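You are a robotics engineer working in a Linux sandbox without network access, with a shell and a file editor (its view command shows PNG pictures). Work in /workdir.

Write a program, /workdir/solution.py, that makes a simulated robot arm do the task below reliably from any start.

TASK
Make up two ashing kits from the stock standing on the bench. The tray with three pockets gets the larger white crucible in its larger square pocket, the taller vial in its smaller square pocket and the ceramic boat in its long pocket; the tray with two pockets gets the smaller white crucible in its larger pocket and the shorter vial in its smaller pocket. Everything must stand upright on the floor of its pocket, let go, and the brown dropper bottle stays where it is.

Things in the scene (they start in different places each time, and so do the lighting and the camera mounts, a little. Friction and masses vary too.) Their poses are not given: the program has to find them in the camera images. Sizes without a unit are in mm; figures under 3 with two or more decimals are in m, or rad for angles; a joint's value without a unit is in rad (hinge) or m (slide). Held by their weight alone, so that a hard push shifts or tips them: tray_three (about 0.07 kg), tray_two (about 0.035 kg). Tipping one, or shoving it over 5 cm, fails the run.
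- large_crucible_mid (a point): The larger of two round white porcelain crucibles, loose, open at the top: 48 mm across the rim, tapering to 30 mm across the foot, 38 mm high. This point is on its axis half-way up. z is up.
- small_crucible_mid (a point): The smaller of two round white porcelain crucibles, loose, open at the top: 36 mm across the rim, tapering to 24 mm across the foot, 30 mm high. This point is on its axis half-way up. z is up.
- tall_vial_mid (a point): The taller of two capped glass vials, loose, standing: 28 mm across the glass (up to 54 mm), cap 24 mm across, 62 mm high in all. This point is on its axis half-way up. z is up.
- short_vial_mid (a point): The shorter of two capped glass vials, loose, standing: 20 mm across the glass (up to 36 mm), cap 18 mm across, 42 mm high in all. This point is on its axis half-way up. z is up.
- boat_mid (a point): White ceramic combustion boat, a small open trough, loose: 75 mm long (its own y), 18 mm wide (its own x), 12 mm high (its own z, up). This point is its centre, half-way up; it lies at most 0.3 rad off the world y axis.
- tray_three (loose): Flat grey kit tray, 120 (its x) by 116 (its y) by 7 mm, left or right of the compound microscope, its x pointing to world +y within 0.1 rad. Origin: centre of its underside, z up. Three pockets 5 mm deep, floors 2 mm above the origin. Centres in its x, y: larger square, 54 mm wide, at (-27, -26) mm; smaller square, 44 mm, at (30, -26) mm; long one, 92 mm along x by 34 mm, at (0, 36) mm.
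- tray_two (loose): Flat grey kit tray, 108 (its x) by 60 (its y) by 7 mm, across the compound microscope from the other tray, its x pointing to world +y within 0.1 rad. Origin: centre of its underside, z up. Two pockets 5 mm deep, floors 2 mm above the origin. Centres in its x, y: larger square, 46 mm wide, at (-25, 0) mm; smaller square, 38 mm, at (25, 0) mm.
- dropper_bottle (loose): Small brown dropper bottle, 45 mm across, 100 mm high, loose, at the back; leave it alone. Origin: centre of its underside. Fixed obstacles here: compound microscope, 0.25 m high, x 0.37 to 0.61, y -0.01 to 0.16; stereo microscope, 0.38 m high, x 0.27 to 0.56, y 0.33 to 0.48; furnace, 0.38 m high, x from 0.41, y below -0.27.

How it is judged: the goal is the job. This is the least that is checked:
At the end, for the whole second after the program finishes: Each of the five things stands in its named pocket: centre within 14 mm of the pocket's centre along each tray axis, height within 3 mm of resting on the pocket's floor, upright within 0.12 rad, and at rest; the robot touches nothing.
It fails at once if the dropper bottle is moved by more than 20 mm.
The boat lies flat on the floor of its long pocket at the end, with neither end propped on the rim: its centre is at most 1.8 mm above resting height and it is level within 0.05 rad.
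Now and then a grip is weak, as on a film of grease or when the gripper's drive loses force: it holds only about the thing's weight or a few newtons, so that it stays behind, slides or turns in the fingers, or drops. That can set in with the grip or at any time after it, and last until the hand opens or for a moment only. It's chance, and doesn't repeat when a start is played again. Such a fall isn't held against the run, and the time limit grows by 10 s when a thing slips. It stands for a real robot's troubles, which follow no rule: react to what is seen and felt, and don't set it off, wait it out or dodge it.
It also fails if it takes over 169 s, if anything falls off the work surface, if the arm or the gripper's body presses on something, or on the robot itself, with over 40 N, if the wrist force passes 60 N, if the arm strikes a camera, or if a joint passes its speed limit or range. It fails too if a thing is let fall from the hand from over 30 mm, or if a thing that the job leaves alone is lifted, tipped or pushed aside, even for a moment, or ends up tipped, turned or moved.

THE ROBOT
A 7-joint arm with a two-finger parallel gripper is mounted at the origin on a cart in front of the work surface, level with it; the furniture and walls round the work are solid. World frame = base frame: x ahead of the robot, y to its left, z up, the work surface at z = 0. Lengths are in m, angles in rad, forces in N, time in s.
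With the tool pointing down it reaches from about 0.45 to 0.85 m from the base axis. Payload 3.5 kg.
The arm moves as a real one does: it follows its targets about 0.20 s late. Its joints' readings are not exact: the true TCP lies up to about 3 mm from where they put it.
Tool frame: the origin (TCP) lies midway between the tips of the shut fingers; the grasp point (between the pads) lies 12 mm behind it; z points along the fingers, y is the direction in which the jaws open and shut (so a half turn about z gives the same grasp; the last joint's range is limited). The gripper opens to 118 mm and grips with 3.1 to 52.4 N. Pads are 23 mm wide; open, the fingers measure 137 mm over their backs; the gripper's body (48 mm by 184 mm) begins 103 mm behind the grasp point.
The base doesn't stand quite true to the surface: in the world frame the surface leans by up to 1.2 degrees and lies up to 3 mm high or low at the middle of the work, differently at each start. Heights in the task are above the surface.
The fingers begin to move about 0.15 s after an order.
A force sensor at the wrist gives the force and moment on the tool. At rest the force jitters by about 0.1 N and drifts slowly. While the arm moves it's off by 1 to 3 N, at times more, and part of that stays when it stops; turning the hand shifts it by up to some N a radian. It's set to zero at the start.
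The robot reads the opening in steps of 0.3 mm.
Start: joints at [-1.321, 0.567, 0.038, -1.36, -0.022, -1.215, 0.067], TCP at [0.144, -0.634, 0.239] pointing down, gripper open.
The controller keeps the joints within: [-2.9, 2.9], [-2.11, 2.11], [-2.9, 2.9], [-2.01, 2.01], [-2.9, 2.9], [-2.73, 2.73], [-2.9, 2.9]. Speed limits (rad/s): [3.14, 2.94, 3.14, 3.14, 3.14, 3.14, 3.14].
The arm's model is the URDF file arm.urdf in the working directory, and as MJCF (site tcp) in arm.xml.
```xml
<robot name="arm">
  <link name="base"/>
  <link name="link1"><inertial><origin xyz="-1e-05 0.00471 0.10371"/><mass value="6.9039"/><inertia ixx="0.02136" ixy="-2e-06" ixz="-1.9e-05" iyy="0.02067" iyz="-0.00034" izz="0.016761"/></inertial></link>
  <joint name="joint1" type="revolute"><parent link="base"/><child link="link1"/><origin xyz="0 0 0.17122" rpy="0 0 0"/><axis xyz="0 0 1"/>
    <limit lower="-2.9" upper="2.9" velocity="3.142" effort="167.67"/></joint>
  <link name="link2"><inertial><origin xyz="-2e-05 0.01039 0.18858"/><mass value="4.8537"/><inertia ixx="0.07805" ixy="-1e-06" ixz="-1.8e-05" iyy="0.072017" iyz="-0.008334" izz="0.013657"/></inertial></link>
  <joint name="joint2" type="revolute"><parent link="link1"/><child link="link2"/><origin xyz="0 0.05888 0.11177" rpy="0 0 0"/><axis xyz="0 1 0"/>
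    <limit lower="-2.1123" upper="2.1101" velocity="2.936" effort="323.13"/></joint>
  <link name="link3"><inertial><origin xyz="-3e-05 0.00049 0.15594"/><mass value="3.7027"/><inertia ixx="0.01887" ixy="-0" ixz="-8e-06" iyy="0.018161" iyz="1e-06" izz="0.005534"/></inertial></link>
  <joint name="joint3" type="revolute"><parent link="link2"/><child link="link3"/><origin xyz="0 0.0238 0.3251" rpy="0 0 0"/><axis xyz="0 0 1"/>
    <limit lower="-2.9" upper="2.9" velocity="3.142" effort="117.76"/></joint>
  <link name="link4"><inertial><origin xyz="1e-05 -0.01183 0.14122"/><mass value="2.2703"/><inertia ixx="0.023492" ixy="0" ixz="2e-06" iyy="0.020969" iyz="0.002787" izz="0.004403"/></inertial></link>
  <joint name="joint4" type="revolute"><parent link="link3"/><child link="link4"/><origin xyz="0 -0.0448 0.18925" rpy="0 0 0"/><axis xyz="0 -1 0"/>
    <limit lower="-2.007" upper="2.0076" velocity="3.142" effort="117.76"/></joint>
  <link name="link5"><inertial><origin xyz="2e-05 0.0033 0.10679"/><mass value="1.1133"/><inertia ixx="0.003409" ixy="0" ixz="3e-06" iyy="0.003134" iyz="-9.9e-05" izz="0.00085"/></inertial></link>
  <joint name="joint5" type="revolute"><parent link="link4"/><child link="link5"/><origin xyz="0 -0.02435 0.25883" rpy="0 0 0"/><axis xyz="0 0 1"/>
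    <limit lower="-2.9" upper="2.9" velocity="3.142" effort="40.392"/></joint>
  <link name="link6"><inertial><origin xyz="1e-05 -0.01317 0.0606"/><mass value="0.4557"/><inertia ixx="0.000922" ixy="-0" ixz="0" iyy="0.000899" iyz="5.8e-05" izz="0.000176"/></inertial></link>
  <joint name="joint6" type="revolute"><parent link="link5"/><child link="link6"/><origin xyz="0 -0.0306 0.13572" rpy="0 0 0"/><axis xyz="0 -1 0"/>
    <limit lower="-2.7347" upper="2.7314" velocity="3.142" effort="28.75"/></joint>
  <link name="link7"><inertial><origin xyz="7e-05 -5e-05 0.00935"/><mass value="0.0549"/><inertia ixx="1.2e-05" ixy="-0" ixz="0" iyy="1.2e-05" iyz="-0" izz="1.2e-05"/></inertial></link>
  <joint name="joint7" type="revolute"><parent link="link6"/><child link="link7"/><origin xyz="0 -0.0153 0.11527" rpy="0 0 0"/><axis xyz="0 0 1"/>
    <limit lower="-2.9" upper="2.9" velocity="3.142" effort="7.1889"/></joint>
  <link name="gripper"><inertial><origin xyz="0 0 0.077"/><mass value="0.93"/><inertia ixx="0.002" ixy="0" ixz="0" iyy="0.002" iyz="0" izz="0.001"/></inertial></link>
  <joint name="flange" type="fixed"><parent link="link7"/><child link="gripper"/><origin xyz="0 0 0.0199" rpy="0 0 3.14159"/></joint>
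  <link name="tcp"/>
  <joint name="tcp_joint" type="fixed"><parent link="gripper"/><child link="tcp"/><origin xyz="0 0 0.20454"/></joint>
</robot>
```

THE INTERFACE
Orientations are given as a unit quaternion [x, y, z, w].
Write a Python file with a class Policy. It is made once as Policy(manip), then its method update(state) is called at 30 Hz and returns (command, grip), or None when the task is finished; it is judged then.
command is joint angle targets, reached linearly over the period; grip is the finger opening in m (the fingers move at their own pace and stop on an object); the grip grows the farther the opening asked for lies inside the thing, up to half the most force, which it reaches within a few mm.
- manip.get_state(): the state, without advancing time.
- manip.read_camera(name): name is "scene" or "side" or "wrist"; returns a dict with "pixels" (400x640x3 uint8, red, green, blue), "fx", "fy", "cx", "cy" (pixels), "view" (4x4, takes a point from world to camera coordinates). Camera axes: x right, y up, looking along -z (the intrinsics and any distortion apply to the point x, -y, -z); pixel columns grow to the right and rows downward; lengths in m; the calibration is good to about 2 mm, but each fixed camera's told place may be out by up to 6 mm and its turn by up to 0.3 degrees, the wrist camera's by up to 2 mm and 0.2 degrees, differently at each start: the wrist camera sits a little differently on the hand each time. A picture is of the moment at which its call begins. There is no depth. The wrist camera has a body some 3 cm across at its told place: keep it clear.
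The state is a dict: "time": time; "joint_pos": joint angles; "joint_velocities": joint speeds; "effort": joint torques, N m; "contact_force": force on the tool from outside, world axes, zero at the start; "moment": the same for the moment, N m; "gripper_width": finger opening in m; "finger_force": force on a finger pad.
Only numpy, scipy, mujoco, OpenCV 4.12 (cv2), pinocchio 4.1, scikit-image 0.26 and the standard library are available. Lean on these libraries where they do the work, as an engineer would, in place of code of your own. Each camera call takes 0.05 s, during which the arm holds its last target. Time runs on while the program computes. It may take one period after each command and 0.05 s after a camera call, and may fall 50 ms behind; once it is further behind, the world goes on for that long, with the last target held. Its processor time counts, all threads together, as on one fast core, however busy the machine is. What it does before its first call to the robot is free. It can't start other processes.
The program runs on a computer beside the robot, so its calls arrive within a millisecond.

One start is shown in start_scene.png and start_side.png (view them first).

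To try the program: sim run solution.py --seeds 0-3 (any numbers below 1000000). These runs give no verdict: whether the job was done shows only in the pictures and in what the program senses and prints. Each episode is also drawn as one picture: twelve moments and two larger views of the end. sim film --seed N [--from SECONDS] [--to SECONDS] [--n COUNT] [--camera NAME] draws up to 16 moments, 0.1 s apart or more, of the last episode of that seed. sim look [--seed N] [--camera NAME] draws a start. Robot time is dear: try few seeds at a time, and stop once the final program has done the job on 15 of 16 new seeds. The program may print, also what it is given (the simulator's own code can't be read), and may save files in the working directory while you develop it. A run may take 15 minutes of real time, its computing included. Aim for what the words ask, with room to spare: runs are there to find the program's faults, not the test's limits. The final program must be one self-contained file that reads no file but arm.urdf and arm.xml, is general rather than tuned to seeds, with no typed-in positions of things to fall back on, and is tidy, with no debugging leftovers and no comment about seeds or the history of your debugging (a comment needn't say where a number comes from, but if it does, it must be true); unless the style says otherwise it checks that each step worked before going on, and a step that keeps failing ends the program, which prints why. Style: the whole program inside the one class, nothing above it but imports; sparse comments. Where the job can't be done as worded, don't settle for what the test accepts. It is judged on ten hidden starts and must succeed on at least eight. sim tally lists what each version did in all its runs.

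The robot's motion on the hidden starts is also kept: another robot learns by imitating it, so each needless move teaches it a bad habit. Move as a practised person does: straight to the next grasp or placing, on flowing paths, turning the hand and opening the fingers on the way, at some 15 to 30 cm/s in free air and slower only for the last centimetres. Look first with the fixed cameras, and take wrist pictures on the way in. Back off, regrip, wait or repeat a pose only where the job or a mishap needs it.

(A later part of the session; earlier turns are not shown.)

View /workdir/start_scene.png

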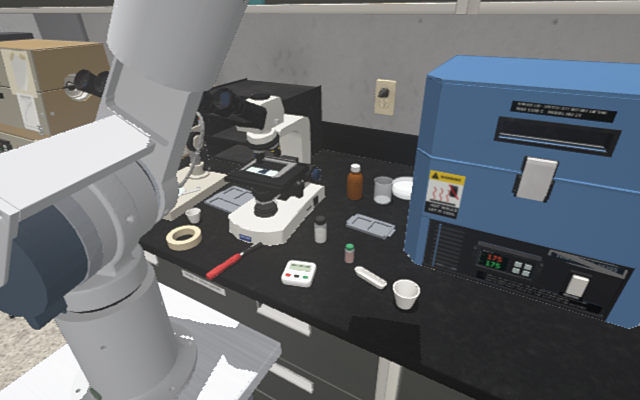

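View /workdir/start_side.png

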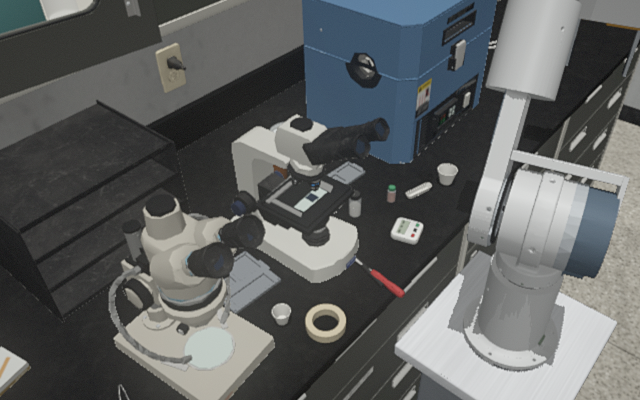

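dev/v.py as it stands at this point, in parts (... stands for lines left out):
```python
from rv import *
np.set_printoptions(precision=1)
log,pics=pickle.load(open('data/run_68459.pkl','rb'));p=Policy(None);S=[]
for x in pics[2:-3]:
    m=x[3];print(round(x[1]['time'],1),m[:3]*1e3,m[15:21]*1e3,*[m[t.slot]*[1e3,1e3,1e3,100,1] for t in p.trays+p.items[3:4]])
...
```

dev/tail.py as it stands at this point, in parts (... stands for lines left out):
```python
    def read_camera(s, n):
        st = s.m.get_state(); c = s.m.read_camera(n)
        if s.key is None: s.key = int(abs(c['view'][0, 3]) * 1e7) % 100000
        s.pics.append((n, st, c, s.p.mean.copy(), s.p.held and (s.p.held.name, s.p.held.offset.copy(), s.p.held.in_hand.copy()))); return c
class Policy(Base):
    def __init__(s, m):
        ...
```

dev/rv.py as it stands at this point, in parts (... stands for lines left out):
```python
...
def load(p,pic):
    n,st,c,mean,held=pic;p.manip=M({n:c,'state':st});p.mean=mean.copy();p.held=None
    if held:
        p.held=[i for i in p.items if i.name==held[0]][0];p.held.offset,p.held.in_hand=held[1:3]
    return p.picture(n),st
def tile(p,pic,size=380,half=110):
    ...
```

```bash
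cd /workdir; python3 - <<'E'
s=open('solution.py').read()
def rep(a,b):
    global s
    assert s.count(a)==1,(s.count(a),a); s=s.replace(a,b)
def between(a,b,new):
    global s
    i=s.index(a);j=s.index(b,i) if b else len(s);s=s[:i]+new+s[j:]
rep('''0.38, 0],  # furnace
''','''0.38, 0],  # furnace
        [0.66, -0.9, 0.30, 1.0, 0.9, 2.0, 0],  # wall cabinets, continued downward to leave room for rising
        [0.62, 0.19, 0.45, 1.0, 0.9, 2.0, 0],  # a cabinet door that stands proud
''')
rep("(9, 4), three","(9, 4.5), three")
between("    def outline","    def score_map",'''    def outline(self, cam, thing, centre, attitude, count=48):
        """Points along the silhouette, as offsets from the centre, and their outward image normals."""
        uv = self.project(cam, centre + thing.points @ attitude.T)
        hull = cv2.convexHull(uv.astype(np.float32), returnPoints=False)[:, 0]
        hull = np.append(hull, hull[0])
        edge = np.diff(uv[hull], axis=0)
        length = np.hypot(*edge.T) + 1e-9
        run = np.cumsum(length)
        at = (np.arange(count) + 0.5) / count * run[-1]
        i = np.searchsorted(run, at)
        share = ((run[i] - at) / length[i])[:, None]
        points = thing.points[hull[i]] * share + thing.points[hull[i + 1]] * (1 - share)
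        normals = edge[i, ::-1] * [1, -1] / length[i, None]
        keep = np.ones(count, bool)
        if thing.kind == "tray":  # the handles in the middle of its ends are not in the model
            keep = np.abs(points[:, 1]) > 0.022
        return points[keep] @ attitude.T, normals[keep]

    def in_sight(self, cam, points):
        """Whether the wrist camera sees each point past the fixed obstacles."""
        if cam.name != "wrist":
            return np.ones(len(points), bool)
        ray = (points - cam.eye)[:, None] + 1e-9
        a, b = (self.FIXED[:, :3] - cam.eye) / ray, (self.FIXED[:, 3:6] - cam.eye) / ray
        enter, leave = np.minimum(a, b).max(2), np.maximum(a, b).min(2)
        return ~np.any((enter < leave) & (leave > 0) & (enter < 0.95), axis=1)

    def match(self, cam, thing, centres, attitude, reach=1.3):
        """For each of some nearby centres, how well the outline parts bright from dark (0 to 1)."""
        middle = centres.mean(0)
        offsets, normals = self.outline(cam, thing, middle, attitude, 32)
        shape = self.project(cam, middle + offsets) - self.project(cam, middle)
        uv = self.project(cam, centres)[:, None] + shape
        inside, outside = (self.sample(cam.grey, uv + k * normals) + 5 for k in (-reach, reach))
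        visible = (self.sample(cam.hidden, uv, 1) == 0) & self.in_sight(cam, middle + offsets)
        step = np.clip(np.log(inside / outside) / 0.6, -0.3, 1) * visible
        return step.sum(1) / np.maximum(visible.sum(1), 0.6 * len(normals))

    def find_edges(self, cam, uv, normals, reach):
        """Distance along each normal to the strongest bright-to-dark step, and whether there is one."""
        steps = np.arange(-reach - 2, reach + 2.1, 0.5)
        line = uv[:, None] + steps[:, None] * normals[:, None]
        value = self.sample(cam.grey, line) + 5
        contrast = np.log(value[:, 2:-6] / value[:, 6:-2])
        best = (contrast - 0.03 * np.abs(steps[4:-4])).argmax(1)
        rows = np.arange(len(uv))
        window = best[:, None] + np.arange(1, 7)
        drop = np.maximum(value[rows[:, None], window] - value[rows[:, None], window + 1], 1e-3)
        shift = (drop * (steps[window] + 0.25)).sum(1) / drop.sum(1)
        return shift, contrast[rows, best] > 0.3, self.sample(cam.hidden, line[:, 4:-4], 1).max(1) == 0

    def measure(self, cam, thing, start=None):
        """Fits the thing's outline to one picture; a good fit updates the filter."""
        slot, prior, wrist = thing.slot, self.mean.copy(), cam.name == "wrist"
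        centre, attitude = self.centre(thing), self.attitude(thing)
        depth = -self.to_camera(cam, centre)[2]
        if depth < 0.1 or np.any(np.abs(self.project(cam, centre) - [320, 200]) > [320, 200]):
            return False
        doubt = np.sqrt(self.cov[slot[:2], slot[:2]].max())
        if start is None:
            span = np.clip(3 * doubt, 0.005, 0.03)
            centres = centre + np.mgrid[-span:span:15j, -span:span:15j, 0:1].reshape(3, -1).T
            score = self.match(cam, thing, centres, attitude, max(1.3, span / 7 * cam.fx / depth))
            start = centres[(score - 0.1 * np.linalg.norm(centres - centre, axis=1) / span).argmax()]
        self.mean[slot[:2]] = start[:2]
        cov = self.cov.copy()
        cov[slot[:4], slot[:4]] += np.square([0.0005, 0.0005, 0.0001, 0.005])
        for reach, scale in ((4, 2.0), (3, 1.0), (3, 0.6), (3, 0.6)):
            centre, attitude = self.centre(thing), self.attitude(thing)
            offsets, normals = self.outline(cam, thing, centre, attitude)
            uv, slack = self.project(cam, centre + offsets), np.zeros(len(offsets))
            if thing.kind == "tray":  # a side wall may look like tray or like bench: aim half-way up it
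                offsets = offsets - np.outer(np.minimum(offsets @ attitude[:, 2], 0), attitude[:, 2])
                uv, foot = self.project(cam, centre + offsets), uv
                slack = np.abs(((uv - foot) * normals).sum(1))
            shift, found, visible = self.find_edges(cam, uv, normals, reach)
            visible &= self.in_sight(cam, centre + offsets)
            found &= visible
            if found.sum() < 12:
                self.mean = prior
                return False
            offsets, error, slack = offsets[found], shift[found] - self.mean[slot[4]], slack[found]
            p = self.to_camera(cam, centre + offsets)
            flat = normals[found] * [cam.fx, -cam.fy] / -p[:, 2:]
            by_camera = np.c_[flat, (flat * p[:, :2]).sum(1) / -p[:, 2]]
            by_world = by_camera @ cam.view[:3, :3]
            jac = np.zeros((len(p), len(prior)))
            jac[:, cam.slot] = np.c_[by_camera, np.cross(p, by_camera)]
            jac[:, slot] = np.c_[by_world, np.cross(offsets, by_world)[:, 2], np.ones(len(p))]
            noise = np.diag((0.5 + 3 * slack) ** 2 * (1 + (error / (scale + slack)) ** 2) ** 2)
            noise += 0.0006 ** 2 * by_world @ by_world.T
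            gain = np.linalg.solve(jac @ cov @ jac.T + noise, jac @ cov).T
            self.mean = prior + gain @ (error + jac @ (self.mean - prior))
        share, enough = (0.4, 0.6) if not wrist else (0.6, 0.45 if doubt < 0.004 else 0.7)
        if (np.abs(error) < 1 + slack).sum() < share * max(visible.sum(), enough * len(visible)):
            self.mean = prior
            return False
        self.cov = cov - gain @ jac @ cov
        self.cov = (self.cov + self.cov.T) / 2
        if wrist:
            thing.seen = cam.time
        return True

    def rim_match(self, cam, item, centres, attitudes):
        """How clearly the item's rim or cap shows at each pose, on any background, and how much is in view."""
        rim = centres[:, None] + item.rim @ attitudes.transpose(0, 2, 1)
        uv = self.project(cam, rim)
        normals = (np.roll(uv, 1, 1) - np.roll(uv, -1, 1))[..., ::-1] * [1, -1]
        normals /= np.linalg.norm(normals, axis=2, keepdims=True) + 1e-9
        normals *= np.sign((normals * (uv - uv.mean(1, keepdims=True))).sum(2, keepdims=True))
        inside, outside = (np.log(self.sample(cam.pixels, uv + k * normals) + 8.0) for k in (-1.3, 1.3))
        step = inside - outside
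        step = np.abs(step).max(2) if item.kind == "vial" else step[..., 0]
        visible = (self.sample(cam.fingers, uv, 1) == 0) & self.in_sight(cam, rim[len(rim) // 2])
        seen = visible.sum(1)
        return (np.tanh(step / 0.2) * visible).sum(1) / np.maximum(seen, 12), seen / len(item.rim)

''')
rep('''        cam.hidden = np.zeros(cam.grey.shape, np.uint8)
''','''        cam.eye = np.linalg.inv(cam.view)[:3, 3]
        cam.hidden = cam.fingers = np.zeros(cam.grey.shape, np.uint8)
''')
rep("drop = np.linalg.inv(cams[i].view)[:3, 3] - grid","drop = cams[i].eye - grid")
between("        origin, axes = (a[0, -1]","    def to_camera",'''        cam.tcp, cam.axes = (a[0, -1] for a in self.forward(state["joint_pos"][None]))

        def cover(mask, points):
            hull = cv2.convexHull(self.project(cam, cam.tcp + np.array(points) @ cam.axes.T).astype(np.int32))
            cv2.fillConvexPoly(mask, hull, 1)

        for side in (-1, 1):
            cover(cam.fingers, [(x, side * (state["gripper_width"] / 2 + y), z) for x in (-0.01, 0.01)
                                for y, z in ((0, 0), (0.008, 0), (0, -0.11), (0.017, -0.11))])
        cover(cam.fingers, list(itertools.product((-0.024, 0.024), (-0.092, 0.092), (-0.113, -0.15))))
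        cam.hidden = cam.fingers.copy()
        if self.held:
            cover(cam.hidden, self.held.offset + self.held.points @ self.held.turn.T)
        cam.hidden = cv2.dilate(cam.hidden, np.ones((11, 11), np.uint8))

''')
rep("self.held.in_hand[::4]","self.held.offset + self.held.points[::4] @ self.held.turn.T")
rep('''        return SimpleNamespace(name=name, kind=name.split()[-1], points=points, height=height, profile=profile,''',
'''        top = np.r_[points[-32:], points[-32:-31]]
        run = np.r_[0, np.cumsum(np.linalg.norm(np.diff(top, axis=0), axis=1))]
        rim = interp1d(run, top, axis=0)(np.linspace(0, run[-1], 48, endpoint=False))
        return SimpleNamespace(name=name, kind=name.split()[-1], points=points, rim=rim, height=height, profile=profile,''')
rep("rest=np.eye(3), seen=-1)\n\n    # ---- Where","rest=np.eye(3), seen=-1,\n                               status=\"stock\", options=None)\n\n    # ---- Where")
between("    def style_costs","    # ---- Paths",'''    def style_costs(self, item, where, leans, yaws, swings):
        """For each lean and yaw, the best style and how cramped or strained it is."""
        styles = np.array([(y, lean, 0, s) for lean in leans for y in yaws for s in swings])
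        poses, opening, others = where(item, styles), item.width + 0.016, self.others(item)
        gap = np.repeat(self.hand_clearance(poses[::len(swings)], opening, others), len(swings))
        roomy = gap > 0
        q, arm_gap = self.arm_clearance(poses[roomy])
        gap[roomy] = np.minimum(gap[roomy], arm_gap)
        cost = (np.maximum(0.028 - gap, 0) / 0.007) ** 2 + 1e3 * (gap <= 0)
        cost += (styles[:, 1] / 0.35) ** 2 + 0.5 * np.abs(styles[:, 3] + 0.45)
        cost[roomy] += 2 * np.abs(q[:, 2] - poses[roomy, 6])
        if where == self.grasp_pose:
            cost += (self.skew(item, styles[:, 0]) / 0.18) ** 2
            # A hand that is hemmed in toward the tray on this side would have to climb out.
            toward = min((self.centre(t) - self.centre(item) for t in self.trays), key=np.linalg.norm)
            poses[:, :3] += 0.035 * toward / max(np.linalg.norm(toward), 0.1) + [0, 0, 0.04]
            cost += 3 * np.repeat(self.hand_clearance(poses[::len(swings)], opening, []) < 0.005, len(swings))
        cost = cost.reshape(-1, len(swings))
        best = styles.reshape(-1, len(swings), 4)[np.arange(len(cost)), cost.argmin(1)]
        return best.reshape(len(leans), -1, 4), cost.min(1).reshape(len(leans), -1)

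    def across(self, a, b):
        return (a[1] > self.FIXED[0, 1]) != (b[1] > self.FIXED[0, 1])

    def travel(self, a, yaws_a, b, yaws_b):
        """Roughly the seconds from a to b for each pair of yaws; on the way over the microscope turning is cheap."""
        turn = np.abs(np.subtract.outer(yaws_a, yaws_b))
        return 4 * np.linalg.norm(a[:2] - b[:2]) + (2.5 + 0.4 * turn if self.across(a, b) else 1.3 * turn)

    def options(self, item, grasp_grid, place_grid):
        """Cost and styles for each pair of grasp and place yaws, with much the same lean so that it stays upright."""
        grasps, grasp_cost = self.style_costs(item, self.grasp_pose, *grasp_grid)
        places, place_cost = self.style_costs(item, self.place_pose, *place_grid)
        tilt = np.subtract.outer(grasp_grid[0], place_grid[0]) / (0.02 if item.kind == "boat" else 0.035)
        total = grasp_cost[:, None, :, None] + place_cost[None, :, None] + tilt[..., None, None] ** 2
        total = total.reshape(-1, *total.shape[2:])
        (i, j), (g, p) = np.divmod(total.argmin(0), len(places)), np.indices(total.shape[1:])
        cost = total.min(0) + self.travel(self.centre(item), grasp_grid[1], self.seat(item), place_grid[1])
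        return SimpleNamespace(cost=cost, grasp=grasps[i, g], place=places[j, p])

    def choose_next(self, todo):
        """The item to move next and the hand styles for it, from the cheapest way through all that are left."""
        def spread(centre, step, count):
            return centre + step * np.arange(-count, count + 1)

        for item in todo:
            yaws = 2 * [spread(0, np.pi / 10, 7)]
            if item.kind == "boat":
                square = np.pi / 2 + self.half_turns(self.yaw(item))
                yaws = np.r_[spread(square, 0.2, 2), spread(square - np.pi, 0.2, 2)], self.yaw(item.tray) - [0, np.pi]
            item.options = item.options or self.options(
                item, *[(spread(-0.13, 0.065, 4), y, [-1.0, -0.5, 0.0, 0.4]) for y in yaws])

        @functools.cache
        def onward(first, rest):
            """Cost for each pair of the first item's yaws, with the best way through the rest."""
            mine = todo[first].options
            after = [(self.travel(self.seat(todo[first]), mine.place[0, :, 0], self.centre(todo[n]),
                                  todo[n].options.grasp[:, 0, 0]) + onward(n, rest - {n}).min(1)).min(1) for n in rest]
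            return mine.cost + (np.min(after, 0) if rest else 0)

        totals = [onward(n, frozenset(range(len(todo))) - {n})
                  + self.travel(self.centre(item), item.options.grasp[:, 0, 0], self.pose, self.pose[3:4])
                  for n, item in enumerate(todo)]
        item, total = min(zip(todo, totals), key=lambda pair: pair[1].min())
        at = np.unravel_index(total.argmin(), total.shape)
        fine = self.options(item, *[
            (spread(style[1], 0.022, 2), spread(style[0], 0.08, count), spread(style[3], 0.2, 1))
            for style, count in ((item.options.grasp[at], 2), (item.options.place[at], 2 * (item.kind != "boat")))])
        total = fine.cost + self.travel(self.centre(item), fine.grasp[:, 0, 0], self.pose, self.pose[3:4])
        at = np.unravel_index(total.argmin(), total.shape)
        self.note("style", item.name, fine.grasp[at], fine.place[at], round(total.min(), 1))
        if total[at] > 1e3:
            raise RuntimeError(f"there is no room for the hand to move the {item.name}")
        return item, fine.grasp[at], fine.place[at]

''')
rep("import itertools","import functools\nimport itertools")
rep("(ends[0, 1] > self.FIXED[0, 1]) != (ends[1, 1] > self.FIXED[0, 1])","self.across(*ends)")
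rep('''    def introduce(''','''    def others(self, item):
        return [other for other in self.items if other is not item]

    def introduce(''')
rep("(0.012 if creep else 0.025)","(0.006 if creep else 0.025)")
rep("s = np.r_[np.arange(0, run[-1], 0.001), run[-1]]","s = np.linspace(0, run[-1], int(run[-1] / 0.0005) + 3)")
rep("maximum_filter(rate, 15)","maximum_filter(rate, 31)")
between("    def follow",None,'''    def tcp(self):
        return self.forward(self.state["joint_pos"][None])[0][0, -1]

    def follow(self, plan, target=None, opening=None, halt=None):
        """Plays a schedule, taking wrist pictures and bending toward target(). False if halt() cut it short."""
        goal = target() if target else None
        offset, wanted, eased = np.zeros((3, 7))
        duration = (len(plan) - 1) * self.DT
        distance = np.linalg.norm(plan[:, :3] - plan[-1, :3], axis=1)
        last = np.argmax(distance < 0.03) * self.DT
        looks = list(np.linspace(min(0.65, last), last, int(np.clip(last / 0.4, 1, 8)))) if target else []
        at = interp1d(np.arange(len(plan)) * self.DT, plan, axis=0, bounds_error=False, fill_value=(plan[0], plan[-1]))
        t, clock = 0.0, np.inf
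        while t < duration or np.abs(wanted - offset)[:3].max() > 0.0003:
            if looks and t >= looks[0]:
                looks.pop(0)
                self.look()
                wanted = target() - goal
            now = self.manip.get_state()["time"]
            step, clock = np.clip(now - clock, self.DT, self.DT + 0.05), now
            t += step
            eased += (wanted - eased) * step * 9
            offset += (eased - offset) * step * 9
            if opening and self.tcp()[2] > plan[0, 2] + self.leave - 0.015:
                self.opening = opening
            # The target stands still during a picture, so it leads a little just before one.
            self.aim(at(t + (0.025 if looks and t >= looks[0] else 0)) + offset)
            yield
            if halt and halt():
                return False
        return True

    def settle(self, within):
        for _ in range(15):
            if np.linalg.norm(self.tcp() - self.pose[:3]) < within:
                break
            yield

    # ---- Watching

    def look(self):
        cam = self.picture("wrist")
        if self.held:
            self.check_grip(cam, self.held)
        self.note("look", [t.name for t in self.trays + [i for i in self.items if i.status == "stock"] if self.measure(cam, t)])
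        for item in self.items:
            if item.status == "placed":
                self.check_seat(cam, item)

    def check_grip(self, cam, item):
        """Follows the item if it has slid down or turned about the jaw axis."""
        slide, tip = np.mgrid[-0.004:0.02:13j, -0.48:0.48:17j].reshape(2, -1)
        turns = Rotation.from_rotvec(np.outer(tip, [0, 1, 0])).as_matrix()
        pinch = item.offset + item.turn[:, 2] * (item.pinch - item.height / 2)
        offsets = pinch + turns @ (item.offset - pinch) - np.outer(slide, cam.axes[2])
        score, _ = self.rim_match(cam, item, cam.tcp + offsets @ cam.axes.T, cam.axes @ turns @ item.turn)
        best, same = score.argmax(), score[(np.abs(slide) < 0.003) & (np.abs(tip) < 0.07)].max()
        self.note("grip", round(same, 2), round(score[best], 2), round(slide[best], 3), round(tip[best], 2))

    def check_seat(self, cam, item):
        if -self.to_camera(cam, self.centre(item))[2] < 0.1:
            return
        shifts = np.mgrid[-0.012:0.012:25j, -0.012:0.012:25j, 0:1].reshape(3, -1).T
        score, seen = self.rim_match(cam, item, self.seat(item) + shifts, self.attitude(item)[None])
        if seen[len(seen) // 2] > 0.5 and -self.to_camera(cam, self.centre(item))[2] < 0.42:
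            self.note("seat", item.name, round(score.max(), 2), shifts[score.argmax(), :2], round(seen[score.argmax()], 2), round(np.percentile(score, 90), 2))

    # ---- The job

    def pick(self, item, style):
        skew = self.skew(item, style[0])
        opening = item.width / np.cos(skew) + 0.023 * abs(np.tan(skew)) + 0.016
        arrive = item.height - item.tips + 0.012
        plan = self.schedule(self.route(self.grasp_pose(item, style), self.leave, arrive, opening, self.others(item)))
        yield from self.follow(plan, lambda: self.grasp_pose(item, style), opening)
        yield from self.settle(0.004)
        self.opening = item.width - self.SQUEEZE
        for _ in range(40):
            yield
            if self.state["finger_force"] > 4 and self.state["gripper_width"] < item.width + 0.002:
                break
        axes = self.hand_axes(self.pose)
        item.offset = (self.centre(item) - self.tcp()) @ axes * [1, 0, 1]
        item.turn = axes.T @ self.bench_turn(style[0] + np.pi / 2)
        self.held, item.status = item, "held"
        self.note("gripped", item.name, item.offset, self.state["gripper_width"], self.state["finger_force"])

    def put(self, item, style):
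        def target():
            pose = np.r_[0, 0, 0, style]
            if item.kind == "boat":
                pose[3] += self.half_turns(self.yaw(item.tray) - pose[3])
            pose[:3] = self.seat(item) - self.hand_axes(pose) @ item.offset
            return pose

        path = self.route(target(), 0.03, 0.02, item.width, self.others(item))
        plan = self.schedule(np.r_[path, [path[-1] - [0, 0, 0.006, 0, 0, 0, 0]]], 0.007)
        calm = []

        def touched():
            push = self.state["contact_force"][2]
            calm.append(push)
            near = np.linalg.norm(self.tcp() - target()[:3]) < 0.02
            return near and push - np.median(calm[-10:]) > 2.5

        done = yield from self.follow(plan, target, None, touched)
        self.note("placed", item.name, done, self.tcp() - target()[:3], self.state["gripper_width"], self.state["finger_force"])
        self.aim(np.r_[self.pose[:2], self.tcp()[2] + 0.001, self.pose[3:]])
        self.opening = item.width + 0.014
        self.held, item.status = None, "placed"
        self.introduce(item, self.seat(item), self.pose[3] + np.pi / 2, 0.003, self.POCKET_FLOOR)
        self.cov[item.tray.slot[[0, 1, 3]], item.tray.slot[[0, 1, 3]]] += np.square([0.0015, 0.0015, 0.015])
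        self.leave = item.height - item.tips + 0.012
        for _ in range(4):
            yield

    def run(self):
        self.joints, self.opening, self.leave = self.state["joint_pos"].copy(), self.state["gripper_width"], 0
        self.survey()
        self.pose = self.actual_pose()
        while todo := [item for item in self.items if item.status == "stock"]:
            item, grasp, place = self.choose_next(todo)
            yield from self.pick(item, grasp)
            yield from self.put(item, place)
        path = np.linspace(self.pose, self.pose + [0, 0, self.leave + 0.05, 0, 0, 0, 0], 5)
        yield from self.follow(self.schedule(path))
        self.look()
''')
open('solution.py','w').write(s)
E
sed -i 's/s.p.held.in_hand/s.p.held.turn/' dev/tail.py
sed -i 's/p.held.offset,p.held.in_hand=held\[1:3\]/p.held.offset,p.held.turn=held[1],held[2]/; s/t.in_hand@/(t.offset+t.points@t.turn.T)@/' dev/rv.py
cat > dev/v.py <<'E'
from rv import *
np.set_printoptions(precision=1)
log,pics=pickle.load(open('data/run_68459.pkl','rb'))
p=Policy(M({'scene':pics[0][2],'side':pics[1][2],'state':pics[0][1]}));p.survey();N=[];p.note=lambda *a:N.append(a)
for n,st,c,mean,held in pics[2:-3]:
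    p.manip=M({n:c,'state':st})
    if p.held and not held: p.held.status='placed';p.introduce(p.held,p.seat(p.held),p.yaw(p.held.tray)+np.pi/2,.003,.002);p.cov[p.held.tray.slot[:2],p.held.tray.slot[:2]]+=.0015**2;p.held=None
    if held:
        h=p.held=[i for i in p.items if i.name==held[0]][0];h.status='held';h.offset=held[1];h.turn=np.linalg.lstsq(h.points,held[2]-held[1])[0].T
    N.clear();p.look();m=p.mean
    print(round(st['time'],1),m[:3]*1e3,*[m[t.slot]*[1e3,1e3,1e3,100,1] for t in p.trays],[t[5:8] for x in N if x[0]=='look' for t in x[1] if t[:4]=='tray'],*[' '.join(str(y*1e3 if isinstance(y,np.ndarray) else y) for y in x) for x in N if x[0]!='look'])
E
python3 dev/v.py;  OMP_NUM_THREADS=1 python3 dev/t3.py | cut -c1-130
```

```text
0.9 [-0.9 -9.6  2.4] [487.8 248.6   2.9 166.   -0. ] [ 538.7 -151.4    0.9  155.8    0.1] []
1.4 [  1.5 -10.6   2.7] [483.8 252.    5.4 166.   -0. ] [ 534.8 -146.8    3.2  155.8    0.1] []
1.8 [  2.  -11.3   1.4] [484.  250.8   5.6 166.   -0. ] [ 534.8 -148.1    3.9  155.9    0.1] []
2.2 [  2.4 -12.9   0.6] [484.1 250.5   5.8 166.   -0. ] [ 535.5 -148.6    4.2  155.3    0. ] ['two']
4.1 [  2.2 -12.9   0.5] [484.1 250.6   5.6 166.   -0. ] [ 535.6 -148.6    4.1  155.3    0. ] [] grip 0.74 0.99 -0.004 -0.18
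4.5 [  2.3 -12.5   0.3] [483.7 250.5   5.6 166.1  -0. ] [ 534.8 -148.6    4.3  155.2   -0. ] ['two'] grip 0.57 0.98 -0.004 -0.18
4.9 [  2.4 -12.    0.3] [483.5 250.4   5.7 166.1  -0. ] [ 534.3 -148.4    4.5  155.4   -0. ] ['two'] grip 0.29 0.75 -0.004 -0.24
5.3 [  2.4 -12.2   0.3] [483.5 250.4   5.7 166.1  -0. ] [ 534.3 -148.7    4.4  155.4   -0. ] ['two'] grip 0.34 0.82 -0.004 -0.3
5.7 [  2.3 -12.5   0.3] [483.5 250.3   5.6 166.   -0. ] [ 534.4 -148.9    4.3  155.2   -0. ] ['two'] grip 0.27 0.58 -0.004 -0.42
6.1 [  2.2 -13.3   0.4] [483.5 250.4   5.5 166.1  -0. ] [ 534.5 -149.1    4.   155.2   -0. ] ['two'] grip 0.2 0.41 -0.004 -0.42
7.2 [  2.2 -13.6   0.4] [483.4 250.4   5.5 166.1  -0. ] [ 534.6 -149.1    3.9  155.2   -0. ] ['two'] seat small crucible 0.81 [3. 4.] 1.0 0.22
7.6 [  2.1 -14.2   0.5] [483.4 250.4   5.5 166.   -0. ] [ 534.4 -148.9    3.7  155.4    0. ] ['two'] seat small crucible 0.58 [3. 4.] 1.0 0.24
8.0 [  2.3 -14.8   0.5] [483.5 250.1   5.6 166.   -0. ] [ 534.4 -149.     3.8  155.4    0.1] ['two'] seat small crucible 0.93 [2. 4.] 1.0 0.25
8.4 [  2.3 -14.6   0.6] [483.5 250.1   5.7 166.   -0. ] [ 534.6 -149.1    3.8  155.4    0. ] ['two'] seat small crucible 0.93 [2. 4.] 1.0 0.23
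8.8 [  2.3 -14.5   0.6] [483.6 250.2   5.7 166.   -0. ] [ 534.8 -149.1    3.8  155.6    0. ] ['two'] seat small crucible 0.98 [2. 4.] 1.0 0.18
10.6 [  2.4 -14.5   0.6] [483.6 250.1   5.7 166.   -0. ] [ 534.8 -149.2    3.8  155.4    0. ] ['two'] grip 1.0 1.0 0.002 -0.12 seat small crucible 0.98 [2. 4.] 1.0 0.13
11.1 [  2.3 -14.5   0.7] [483.7 250.3   5.7 166.   -0. ] [ 534.9 -149.1    3.8  155.4    0. ] ['two'] grip 1.0 1.0 0.002 -0.12 seat small crucible 0.92 [2. 4.] 1.0 0.24
11.7 [  2.3 -14.4   0.6] [483.7 250.3   5.7 166.   -0. ] [ 534.8 -149.2    3.8  155.4    0. ] ['two'] grip 0.81 0.85 0.004 -0.12
12.3 [  2.3 -14.4  -0.4] [484.5 249.3   5.4 166.2   0. ] [ 534.9 -149.2    4.   155.4    0. ] ['thr'] grip 0.76 0.81 0.004 -0.18
12.9 [  2.3 -14.3  -0.8] [484.7 249.3   5.1 166.3  -0. ] [ 534.9 -149.2    4.   155.4    0. ] ['thr'] grip 0.57 0.57 0.002 -0.06
13.4 [  2.  -14.   -2.4] [484.8 249.1   4.4 166.1   0. ] [ 535.  -149.2    4.   155.4    0. ] ['thr'] grip 0.96 0.96 0.004 -0.12
14.0 [  1.8 -13.1  -3.4] [484.8 249.    4.1 166.    0.1] [ 535.1 -149.3    4.1  155.4    0. ] ['thr'] grip 0.94 0.95 0.004 -0.12
15.0 [  1.8 -12.7  -3.8] [481.2 248.    3.9 166.1   0.1] [ 535.1 -149.3    4.1  155.4    0. ] ['thr'] seat boat 0.94 [0. 0.] 1.0 0.34
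16.8 [  1.7 -12.8  -4. ] [480.6 248.    3.8 166.3   0.1] [ 535.1 -149.3    4.1  155.4    0. ] ['thr'] grip 0.99 1.0 0.006 0.06 seat boat 1.0 [0. 0.] 0.79 0.44
17.4 [  1.7 -12.8  -4. ] [480.3 248.1   3.8 166.2   0.1] [ 535.1 -149.3    4.1  155.4    0. ] ['thr'] grip 0.98 0.99 0.006 0.06
17.9 [  1.7 -12.9  -4.1] [480.4 248.2   3.8 166.2   0.1] [ 535.1 -149.3    4.1  155.4    0. ] ['thr'] grip 0.97 0.99 0.006 0.06
18.6 [  1.7 -12.8  -3.9] [480.4 248.6   3.8 166.2   0.1] [ 535.1 -149.2    4.1  155.4    0. ] ['thr'] grip 0.98 0.99 0.006 0.06
19.1 [  1.6 -12.7  -3.8] [480.4 248.7   3.8 166.2   0.1] [ 535.  -149.3    4.   155.3    0. ] ['two'] grip 0.98 1.0 0.006 0.06
19.7 [  1.6 -12.8  -3.9] [480.4 248.7   3.8 166.2   0.1] [ 534.9 -149.5    4.1  155.3    0. ] ['two'] grip 0.97 0.99 0.008 0.06
20.3 [  1.6 -12.7  -3.9] [480.5 248.7   3.8 166.2   0.1] [ 534.9 -149.8    4.1  155.3    0. ] ['two'] grip 0.94 0.97 0.008 0.06
21.6 [  1.6 -12.7  -3.9] [480.5 248.7   3.8 166.2   0.1] [ 534.9 -149.7    4.1  155.2    0. ] ['two'] seat short vial 0.95 [-1.  1.] 1.0 0.62
22.1 [  1.6 -12.7  -4. ] [480.5 248.6   3.8 166.2   0.1] [ 535.  -149.5    4.1  155.3    0. ] ['two'] seat small crucible 0.94 [2. 4.] 0.9 0.25 seat short vial 0.99 [-1.  1.] 1.0 0.73
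22.6 [  1.6 -12.6  -4. ] [480.6 248.7   3.8 166.2   0.1] [ 535.  -149.2    4.1  155.3    0. ] ['two']
23.2 [  1.6 -12.4  -3.9] [480.6 248.7   3.8 166.2   0.1] [ 534.9 -149.     4.1  155.2    0. ] ['two']
23.7 [  1.5 -12.5  -3.9] [480.5 248.7   3.7 166.2   0.1] [ 534.3 -149.     3.9  155.2    0. ] ['two'] seat short vial 0.99 [-2.  0.] 1.0 0.73
24.2 [  1.5 -12.6  -3.9] [480.5 248.7   3.7 166.1   0.1] [ 534.  -149.2    3.9  155.2    0. ] ['two'] seat small crucible 0.89 [2. 3.] 1.0 0.21 seat short vial 0.99 [-2.  0.] 1.0 0.71
24.7 [  1.5 -12.2  -3.6] [480.5 248.7   3.8 166.1   0.1] [ 534.  -149.2    3.9  155.2    0. ] []
26.2 [  1.5 -12.2  -3.6] [480.5 248.7   3.8 166.1   0.1] [ 534.  -149.2    3.9  155.2    0. ] [] grip 0.9 0.9 0.002 -0.06
26.9 [  1.5 -12.1  -3.7] [480.5 248.7   3.8 166.1   0.1] [ 534.  -149.3    4.   155.2    0. ] ['two'] grip 0.88 0.88 0.002 -0.06 seat small crucible 0.88 [3. 3.] 1.0 0.29 seat short vial 0.99 [-1.  0.] 1.0 0.76
27.6 [  1.5 -12.5  -3.6] [480.5 248.7   3.8 166.1   0.1] [ 534.1 -149.2    3.9  155.2    0.1] ['two'] grip 0.9 0.92 0.004 -0.06
28.2 [  1.6 -12.8  -3.5] [480.4 248.7   3.8 166.2   0.1] [ 534.4 -149.     3.8  155.1    0.1] ['thr', 'two'] grip 0.82 0.83 0.004 -0.06
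28.9 [  1.5 -12.9  -3.5] [480.5 248.6   3.8 166.3   0.1] [ 534.4 -149.     3.8  155.1    0.1] ['thr'] grip 0.86 0.92 0.004 -0.06
29.5 [  1.5 -12.8  -3.5] [480.5 248.3   3.8 166.2   0.1] [ 534.4 -149.     3.7  155.1    0.1] ['thr'] grip 0.9 0.91 0.012 0.0 seat boat 0.84 [ 1. -1.] 1.0 0.45
30.2 [  1.5 -12.8  -3.4] [480.5 248.    3.8 166.1   0.1] [ 534.4 -149.     3.7  155.1    0.1] ['thr'] grip 0.92 0.95 0.01 0.0 seat boat 0.93 [0. 1.] 0.73 0.4
31.4 [  1.5 -12.8  -3.4] [480.5 247.9   3.9 166.    0.1] [ 534.4 -149.     3.7  155.1    0.1] ['thr'] seat tall vial 0.93 [4. 2.] 1.0 0.44 seat boat 0.89 [0. 0.] 0.88 0.4
31.8 [  1.5 -12.8  -3.4] [480.5 248.1   3.9 166.1   0.1] [ 534.4 -149.     3.7  155.1    0.1] ['thr'] seat tall vial 0.99 [4. 2.] 1.0 0.59
32.3 [  1.5 -12.8  -3.4] [480.5 248.2   3.9 166.2   0.1] [ 534.4 -149.     3.7  155.1    0.1] ['thr']
32.8 [  1.5 -12.8  -3.4] [480.6 248.3   3.9 166.2   0.1] [ 534.4 -149.     3.7  155.1    0.1] ['thr']
33.2 [  1.5 -12.7  -3.4] [480.6 248.4   3.9 166.2   0.1] [ 534.8 -149.     3.8  155.1    0.1] ['two']
33.7 [  1.5 -12.6  -3.4] [480.6 248.4   3.9 166.2   0.1] [ 535.  -149.1    3.8  155.1    0.1] ['two'] seat short vial 0.99 [-2.  2.] 1.0 0.72
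35.6 [  1.5 -12.6  -3.4] [480.6 248.4   3.9 166.2   0.1] [ 535.  -149.1    3.8  155.1    0.1] [] grip 1.0 1.0 0.0 0.0
36.2 [  1.5 -12.6  -3.4] [480.6 248.4   3.9 166.2   0.1] [ 535.  -149.1    3.8  155.1    0.1] [] grip 0.99 0.99 0.002 -0.06 seat short vial 0.99 [-1.  1.] 0.92 0.78
36.8 [  1.5 -12.6  -3.4] [480.6 248.4   3.9 166.2   0.1] [ 535.  -149.1    3.8  155.1    0.1] [] grip 0.99 0.99 -0.002 0.0
37.3 [  1.5 -12.6  -3.4] [480.7 248.3   3.9 166.4   0.1] [ 535.  -149.1    3.8  155.1    0.1] ['thr'] grip 0.59 0.6 0.0 -0.12
37.8 [  1.5 -12.6  -3.4] [480.6 248.1   3.9 166.4   0.1] [ 535.  -149.1    3.8  155.1    0.1] ['thr'] grip 0.91 0.92 0.0 -0.12 seat tall vial 0.98 [4. 2.] 1.0 0.56 seat boat 0.85 [0. 0.] 1.0 0.54
38.4 [  1.6 -12.5  -3.3] [480.6 248.1   4.1 166.3   0.1] [ 535.  -149.1    3.9  155.1    0.1] ['thr'] grip 1.0 1.0 0.0 -0.06 seat tall vial 0.92 [4. 2.] 1.0 0.49 seat boat 0.88 [0. 0.] 1.0 0.37
38.9 [  1.6 -12.5  -3.2] [480.6 248.1   4.2 166.4   0.1] [ 535.  -149.1    3.9  155.1    0.1] ['thr'] grip 0.97 0.97 0.0 -0.06 seat tall vial 0.91 [4. 2.] 1.0 0.45 seat boat 0.88 [0. 0.] 1.0 0.34
40.2 [  1.6 -12.5  -3.2] [480.6 248.1   4.2 166.3   0.1] [ 535.  -149.1    3.9  155.1    0.1] ['thr'] seat large crucible 0.97 [4. 1.] 1.0 0.22 seat tall vial 0.93 [4. 2.] 1.0 0.49 seat boat 0.88 [0. 0.] 1.0 0.4
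Stopped: there is no clear path for the hand
Stopped: there is no clear path for the hand
Stopped: there is no clear path for the hand
data/start_39776.pkl
    0.0 cpu1.34 style short vial [-1.805 -0.368  0.    -0.5  ] [ 1.805 -0.347  0.    -0.5  ] 19.2
    0.0 cpu0.07 route 0.298 0 [0.5, 0.1] 0 [0.17  0.011]
    3.3 cpu0.12 route 0.38 0 [0.5, 0.3] 0 [0.011 0.022]
   10.0 cpu0.02 style boat [ 1.911 -0.173  0.    -0.8  ] [ 1.48  -0.173  0.     0.2  ] 7.1
   10.0 cpu0.02 route 0.106 0 [0.5, 0.5] 0 [0.021 0.024]
   11.7 cpu0.11 route 0.38 0 [0.3, 0.5] 0 [0.024 0.03 ]
   17.3 cpu0.02 style large crucible [ 1.417  0.044  0.    -1.   ] [ 1.417  0.044  0.    -0.2  ] 1.8
   17.3 cpu0.01 route 0.073 0 [0.5, 0.5] 0 [0.03  0.051]
   19.0 cpu0.02 route 0.074 0 [0.5, 0.5] 0 [0.051 0.03 ]
   22.0 cpu0.03 style tall vial [ 0.394 -0.26   0.    -0.8  ] [ 0.862 -0.26   0.    -0.5  ] 5.4
   22.0 cpu0.23 route 0.338 0.1 [0.5, 0.5] 0 [0.013 0.035]
   25.4 cpu0.24 route 0.29 -0.1 [0.5, 0.5] 0 [0.029 0.028]
   30.0 cpu0.02 style small crucible [ 1.965 -0.195  0.    -0.3  ] [ 1.571 -0.152  0.    -0.8  ] 11.3
   30.0 cpu0.01 route 0.096 0 [0.5, 0.5] 0 [0.028 0.019]
   31.7 cpu0.10 route 0.38 0 [0.3, 0.5] 0 [0.019 0.021]
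  total 37.9 vmax [2.275 1.947 2.779 1.109 2.833 1.631 2.776]
data/start_55990.pkl
    0.0 cpu1.44 style short vial [-1.885 -0.369  0.    -0.8  ] [ 1.805 -0.347  0.    -0.5  ] 16.8
    0.0 cpu0.07 route 0.298 0 [0.5, 0.18] 0 [0.169 0.014]
    3.2 cpu0.08 route 0.35 0.1 [0.5, 0.5] 0 [0.014 0.021]
    9.6 cpu0.02 style large crucible [ 1.885 -0.217  0.    -1.   ] [-0.942 -0.217  0.    -0.5  ] 7.3
    9.6 cpu0.01 route 0.084 0 [0.5, 0.5] 0 [0.02  0.029]
   11.1 cpu0.10 route 0.38 0 [0.3, 0.5] 0 [0.029 0.032]
   16.9 cpu0.03 style tall vial [ 0.394 -0.26   0.    -0.8  ] [ 0.862 -0.26   0.    -0.5  ] 5.8
   16.9 cpu0.20 route 0.211 0.1 [0.5, 0.5] 0 [0.012 0.034]
   20.3 cpu0.27 route 0.283 -0.1 [0.3, 0.5] 0 [0.029 0.032]
   25.0 cpu0.02 style boat [ 1.339  0.     0.    -0.8  ] [ 1.484  0.     0.    -0.5  ] 2.1
   25.0 cpu0.01 route 0.095 0 [0.5, 0.5] 0 [0.016 0.058]
   26.6 cpu0.01 route 0.055 0 [0.5, 0.5] 0 [0.057 0.046]
   29.4 cpu0.02 style small crucible [ 1.965 -0.238  0.    -0.2  ] [ 1.571 -0.173  0.    -0.5  ] 15.3
   29.4 cpu0.01 route 0.066 0 [0.5, 0.5] 0 [0.016 0.014]
   30.8 cpu0.12 route 0.38 0 [0.18, 0.5] 0 [0.014 0.019]
  total 37.1 vmax [2.361 1.667 1.827 1.001 2.869 1.227 2.859]
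data/start_64822.pkl
    0.0 cpu1.35 style boat [-1.472 -0.173  0.    -0.3  ] [ 1.531 -0.173  0.    -0.7  ] 11.2
    0.0 cpu0.04 route 0.238 -0.06 [0.5, 0.5] 0 [0.171 0.043]
    3.2 cpu0.10 route 0.38 0 [0.5, 0.3] 0 [0.046 0.021]
    9.3 cpu0.02 style large crucible [ 1.725 -0.151  0.    -1.   ] [ 1.571 -0.108  0.    -0.5  ] 8.6
    9.3 cpu0.01 route 0.081 0 [0.5, 0.5] 0 [0.022 0.02 ]
   10.6 cpu0.01 route 0.082 0 [0.5, 0.5] 0 [0.02  0.018]
   13.6 cpu0.04 style short vial [ 0.394 -0.281  0.    -0.8  ] [ 0.394 -0.281  0.    -0.5  ] 7.8
   13.6 cpu0.11 route 0.38 0 [0.3, 0.3] 0 [0.011 0.03 ]
   18.1 cpu0.27 route 0.183 -0.1 [0.1, 0.5] 0 [0.03  0.031]
   22.6 cpu0.02 style small crucible [ 1.571  0.087  0.    -0.2  ] [ 1.571  0.087  0.    -0.2  ] 5.3
   22.6 cpu0.02 route 0.076 0.03 [0.5, 0.5] 0 [0.031 0.022]
   24.6 cpu0.01 route 0.066 0 [0.5, 0.5] 0 [0.022 0.044]
   27.9 cpu0.02 style tall vial [ 1.571 -0.325  0.    -0.5  ] [ 1.731 -0.325  0.    -0.5  ] 6.8
   27.9 cpu0.01 route 0.1 0 [0.5, 0.5] 0 [0.018 0.031]
  total 29.5 vmax [2.798 1.634 2.692 1.221 2.818 1.747 2.784]
data/start_66933.pkl
    0.0 cpu1.42 style large crucible [-1.885 -0.195  0.    -1.2  ] [ 1.571 -0.195  0.    -0.5  ] 21.2
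    0.0 cpu0.27 route 0.448 0 [0.5, 0.1] 0 [0.159 0.007]
    4.1 cpu0.20 route 0.41 -0.06 [0.5, 0.5] 0 [0.007 0.026]
   10.5 cpu0.04 style small crucible [-1.491  0.087  0.    -0.8  ] [ 1.097  0.087  0.    -0.2  ] 9.6
  total 10.5 vmax [2.396 1.512 1.38  1.02  2.005 1.11  2.783]
data/start_67790.pkl
    0.0 cpu1.02 style short vial [ 0.394 -0.347  0.    -0.8  ] [ 1.805 -0.347  0.    -0.5  ] 12.3
    0.0 cpu0.01 route 0.238 0 [0.5, 0.5] 0 [0.172 0.041]
    2.7 cpu0.13 route 0.41 0 [0.5, 0.5] 0 [0.041 0.022]
    8.8 cpu0.02 style boat [ 1.797 -0.195  0.    -0.5  ] [-1.68  -0.195  0.    -0.5  ] 9.0
    8.8 cpu0.09 route 0.174 -0.03 [0.5, 0.5] 0 [0.021 0.021]
   10.9 cpu0.11 route 0.38 0 [0.3, 0.5] 0 [0.021 0.036]
   17.0 cpu0.02 style large crucible [-1.805 -0.303  0.    -0.8  ] [-1.731 -0.303  0.    -0.3  ] 7.8
   17.0 cpu0.06 route 0.102 0.03 [0.5, 0.5] 0 [0.036 0.016]
   18.9 cpu0.06 route 0.103 -0.06 [0.5, 0.5] 0 [0.016 0.04 ]
   22.5 cpu0.02 style tall vial [-1.731  0.     0.    -1.   ] [-1.731  0.     0.     0.   ] 1.9
   22.5 cpu0.01 route 0.096 0 [0.5, 0.5] 0 [0.013 0.027]
   24.2 cpu0.01 route 0.078 0 [0.5, 0.5] 0 [0.027 0.033]
   27.3 cpu0.02 style small crucible [-1.731 -0.13   0.    -1.   ] [ 1.571 -0.13   0.     0.4  ] 7.6
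   27.3 cpu0.02 route 0.092 0.03 [0.5, 0.5] 0 [0.029 0.033]
   29.1 cpu0.12 route 0.38 0 [0.5, 0.3] 0 [0.033 0.024]
  total 36.0 vmax [1.984 1.651 2.789 0.931 2.776 1.203 2.802]
data/start_68458.pkl
    0.0 cpu1.02 style boat [-1.701  0.     0.    -1.   ] [-1.599  0.     0.    -0.5  ] 5.0
    0.0 cpu0.03 route 0.238 -0.06 [0.5, 0.5] 0 [0.173 0.034]
    3.3 cpu0.01 route 0.061 0 [0.5, 0.5] 0 [0.029 0.024]
    6.2 cpu0.03 style large crucible [-1.725 -0.195  0.    -1.   ] [-1.725 -0.195  0.    -0.2  ] 2.4
    6.2 cpu0.01 route 0.078 0 [0.5, 0.5] 0 [0.024 0.038]
    7.6 cpu0.01 route 0.079 0 [0.5, 0.5] 0 [0.038 0.027]
   10.7 cpu0.03 style short vial [-1.725 -0.368  0.    -0.5  ] [ 1.805 -0.325  0.    -0.5  ] 17.0
   10.7 cpu0.02 route 0.082 0 [0.5, 0.5] 0 [0.011 0.013]
   12.8 cpu0.15 route 0.41 0 [0.5, 0.5] 0 [0.013 0.021]
   19.3 cpu0.02 style tall vial [ 1.805 -0.195  0.    -1.   ] [-0.08  -0.195  0.    -0.5  ] 20.4
   19.3 cpu0.01 route 0.104 0 [0.5, 0.5] 0 [0.021 0.031]
   21.0 cpu0.09 route 0.32 -0.1 [0.5, 0.3] 0 [0.031 0.022]
   26.3 cpu0.04 style small crucible [ 0.08  -0.195  0.    -1.   ] [ 1.571 -0.152  0.    -0.5  ] 15.9
   26.3 cpu0.24 route 0.217 0.1 [0.5, 0.18] 0 [0.023 0.019]
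   29.2 cpu0.15 route 0.44 0 [0.5, 0.5] 0 [0.019 0.018]
  total 36.4 vmax [2.407 1.567 2.227 1.226 2.829 1.104 2.82 ]
data/start_68459.pkl
    0.0 cpu1.52 style tall vial [-1.725 -0.39   0.    -1.   ] [ 1.731 -0.347  0.    -0.5  ] 21.3
    0.0 cpu0.12 route 0.298 0 [0.5, 0.18] 0 [0.175 0.009]
    3.2 cpu0.23 route 0.41 0 [0.5, 0.5] 0 [0.009 0.023]
    9.7 cpu0.04 style short vial [ 1.885 -0.195  0.    -0.8  ] [ 0.474 -0.195  0.    -0.5  ] 6.6
    9.7 cpu0.02 route 0.099 0 [0.5, 0.5] 0 [0.018 0.024]
   11.3 cpu0.10 route 0.38 0 [0.5, 0.5] 0 [0.025 0.033]
   16.8 cpu0.02 style small crucible [ 0.314 -0.216  0.    -0.8  ] [-1.411 -0.216  0.    -0.5  ] 5.6
   16.8 cpu0.25 route 0.195 0.1 [0.5, 0.5] 0 [0.033 0.027]
   19.5 cpu0.18 route 0.161 -0.06 [0.5, 0.5] 0 [0.027 0.046]
   24.3 cpu0.03 style large crucible [-1.491 -0.021  0.    -1.   ] [ 1.651 -0.043  0.     0.6  ] 7.8
   24.3 cpu0.01 route 0.074 0 [0.5, 0.5] 0 [0.033 0.031]
   25.8 cpu0.15 route 0.44 -0.03 [0.5, 0.5] 0 [0.031 0.022]
   31.8 cpu0.02 style boat [ 1.369 -0.152  0.    -0.7  ] [ 1.66  -0.152  0.    -0.8  ] 11.0
   31.8 cpu0.09 route 0.38 0 [0.3, 0.5] 0 [0.011 0.022]
   35.8 cpu0.13 route 0.38 0 [0.5, 0.3] 0 [0.021 0.019]
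  total 42.3 vmax [2.524 1.59  2.693 0.997 2.827 1.107 2.795]
data/start_80142.pkl
    0.0 cpu1.06 style large crucible [ 0.314 -0.303  0.    -0.8  ] [-1.411 -0.303  0.    -0.5  ] 8.7
    0.0 cpu0.01 route 0.238 0 [0.5, 0.5] 0 [0.175 0.034]
  total 2.6 vmax [1.303 1.159 1.01  0.807 1.711 0.586 2.785]
data/start_83028.pkl
    0.0 cpu1.05 style short vial [-1.411  0.022  0.    -0.8  ] [-1.411  0.022  0.    -0.5  ] 3.3
    0.0 cpu0.04 route 0.238 -0.06 [0.5, 0.5] 0 [0.167 0.031]
    3.3 cpu0.02 route 0.064 0 [0.5, 0.5] 0 [0.031 0.031]
    6.2 cpu0.04 style boat [-1.778 -0.173  0.    -1.2  ] [ 1.597 -0.173  0.    -0.5  ] 18.1
    6.2 cpu0.20 route 0.135 0.1 [0.5, 0.5] 0 [0.023 0.01 ]
    8.5 cpu0.19 route 0.38 0 [0.3, 0.3] 0 [0.01  0.022]
   14.9 cpu0.04 style tall vial [ 1.965 -0.238  0.    -1.   ] [ 1.885 -0.282  0.    -0.8  ] 7.4
   14.9 cpu0.02 route 0.097 0 [0.5, 0.5] 0 [0.022 0.026]
   16.4 cpu0.04 route 0.109 0 [0.5, 0.5] 0 [0.024 0.018]
   19.6 cpu0.02 style small crucible [ 1.417 -0.044  0.    -0.8  ] [ 1.417 -0.044  0.    -0.5  ] 5.3
   19.6 cpu0.14 route 0.41 0.06 [0.5, 0.5] 0 [0.018 0.058]
   23.7 cpu0.02 route 0.066 0 [0.5, 0.5] 0 [0.058 0.031]
   26.6 cpu0.02 style large crucible [ 0.314 -0.195  0.    -1.   ] [ 1.571 -0.13   0.    -0.5  ] 16.9
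   26.6 cpu0.24 route 0.282 0.1 [0.5, 0.18] 0 [0.031 0.024]
   29.9 cpu0.12 route 0.38 0 [0.5, 0.18] 0 [0.024 0.016]
  total 36.8 vmax [2.465 1.648 2.764 1.17  2.505 1.141 2.764]
data/start_84723.pkl
    0.0 cpu1.07 style large crucible [ 0.314 -0.238  0.    -0.8  ] [-0.942 -0.238  0.    -0.5  ] 7.6
    0.0 cpu0.01 route 0.238 0 [0.5, 0.5] 0 [0.175 0.027]
    2.6 cpu0.24 route 0.17 -0.1 [0.3, 0.5] 0 [0.027 0.03 ]
    7.4 cpu0.03 style small crucible [-0.942 -0.087  0.    -1.   ] [ 1.571 -0.087  0.     0.4  ] 7.6
    7.4 cpu0.01 route 0.073 0 [0.5, 0.5] 0 [0.016 0.044]
    8.9 cpu0.11 route 0.32 0.1 [0.5, 0.1] 0 [0.048 0.023]
   14.5 cpu0.03 style boat [ 1.688 -0.173  0.    -0.3  ] [ 1.489 -0.173  0.     0.2  ] 9.0
   14.5 cpu0.08 route 0.066 0 [0.5, 0.3] 0 [0.015 0.024]
   16.3 cpu0.18 route 0.38 0 [0.3, 0.3] 0 [0.024 0.03 ]
   22.0 cpu0.04 style tall vial [ 1.571  0.087  0.    -0.5  ] [ 1.885  0.087  0.    -0.2  ] 3.6
   22.0 cpu0.02 route 0.101 0 [0.5, 0.5] 0 [0.022 0.023]
   23.8 cpu0.02 route 0.083 0 [0.5, 0.5] 0 [0.023 0.026]
   27.1 cpu0.04 style short vial [ 1.885 -0.282  0.    -0.5  ] [ 1.805 -0.282  0.    -0.5  ] 6.9
   27.1 cpu0.02 route 0.096 0 [0.5, 0.5] 0 [0.017 0.029]
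   28.8 cpu0.19 route 0.38 0 [0.18, 0.5] 0 [0.029 0.021]
  total 35.2 vmax [2.035 1.799 2.522 0.884 2.75  1.303 2.718]
data/start_85060.pkl
    0.0 cpu1.49 style large crucible [-1.805 -0.325  0.    -0.8  ] [-1.731 -0.325  0.    -0.3  ] 12.1
    0.0 cpu0.07 route 0.298 0 [0.5, 0.1] 0 [0.168 0.011]
    3.3 cpu0.07 route 0.103 -0.06 [0.5, 0.5] 0 [0.012 0.037]
    7.0 cpu0.02 style boat [-1.381 -0.022  0.    -1.   ] [-1.548 -0.022  0.    -0.5  ] 2.4
    7.0 cpu0.01 route 0.071 0 [0.5, 0.5] 0 [0.012 0.034]
    9.0 cpu0.02 route 0.056 0 [0.5, 0.5] 0 [0.034 0.029]
   12.0 cpu0.03 style small crucible [-1.491 -0.044  0.    -1.   ] [ 1.571 -0.065  0.     0.4  ] 9.9
   12.0 cpu0.01 route 0.065 0 [0.5, 0.5] 0 [0.016 0.021]
   13.4 cpu0.10 route 0.38 0 [0.3, 0.3] 0 [0.021 0.021]
   19.2 cpu0.02 style tall vial [ 2.045 -0.217  0.    -0.7  ] [ 0.474 -0.217  0.    -0.5  ] 17.2
   19.2 cpu0.01 route 0.102 0 [0.5, 0.5] 0 [0.018 0.03 ]
   21.2 cpu0.11 route 0.41 0 [0.5, 0.5] 0 [0.027 0.028]
   26.8 cpu0.02 style short vial [ 0.394 -0.26   0.    -0.8  ] [ 1.731 -0.26   0.    -0.5  ] 9.0
   26.8 cpu0.20 route 0.275 0.1 [0.5, 0.3] 0 [0.017 0.029]
   30.0 cpu0.12 route 0.41 0 [0.5, 0.5] 0 [0.03  0.021]
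  total 37.1 vmax [2.365 1.578 2.197 1.002 2.841 1.342 2.802]
data/start_92035.pkl
    0.0 cpu1.07 style small crucible [ 0.08  -0.195  0.    -1.   ] [ 1.571 -0.108  0.    -0.5  ] 25.0
    0.0 cpu0.01 route 0.238 0 [0.5, 0.5] 0 [0.174 0.017]
    2.5 cpu0.12 route 0.38 0 [0.3, 0.18] 0 [0.017 0.015]
    8.7 cpu0.03 style boat [ 1.718 -0.152  0.    -0.3  ] [ 1.629 -0.152  0.    -0.3  ] 7.3
    8.7 cpu0.01 route 0.065 0 [0.5, 0.5] 0 [0.015 0.023]
   10.3 cpu0.11 route 0.38 0 [0.3, 0.5] 0 [0.022 0.028]
   16.0 cpu0.03 style large crucible [ 1.651 -0.022  0.    -0.7  ] [ 1.651 -0.022  0.     0.   ] 1.4
   16.0 cpu0.01 route 0.076 0 [0.5, 0.5] 0 [0.028 0.059]
   17.3 cpu0.01 route 0.077 0 [0.5, 0.5] 0 [0.059 0.032]
   20.3 cpu0.04 style tall vial [1.651 0.021 0.    0.2  ] [ 1.805  0.021  0.    -0.2  ] 8.0
   20.3 cpu0.02 route 0.1 0 [0.5, 0.5] 0 [0.012 0.014]
   22.2 cpu0.02 route 0.082 0 [0.5, 0.5] 0 [0.014 0.027]
   25.5 cpu0.03 style short vial [ 1.805 -0.26   0.    -0.5  ] [ 1.731 -0.26   0.    -0.5  ] 6.7
   25.5 cpu0.02 route 0.096 0 [0.5, 0.5] 0 [0.018 0.033]
   27.1 cpu0.23 route 0.44 -0.03 [0.5, 0.5] 0 [0.033 0.021]
  total 33.7 vmax [1.599 1.807 2.659 1.258 2.766 1.319 2.717]
```

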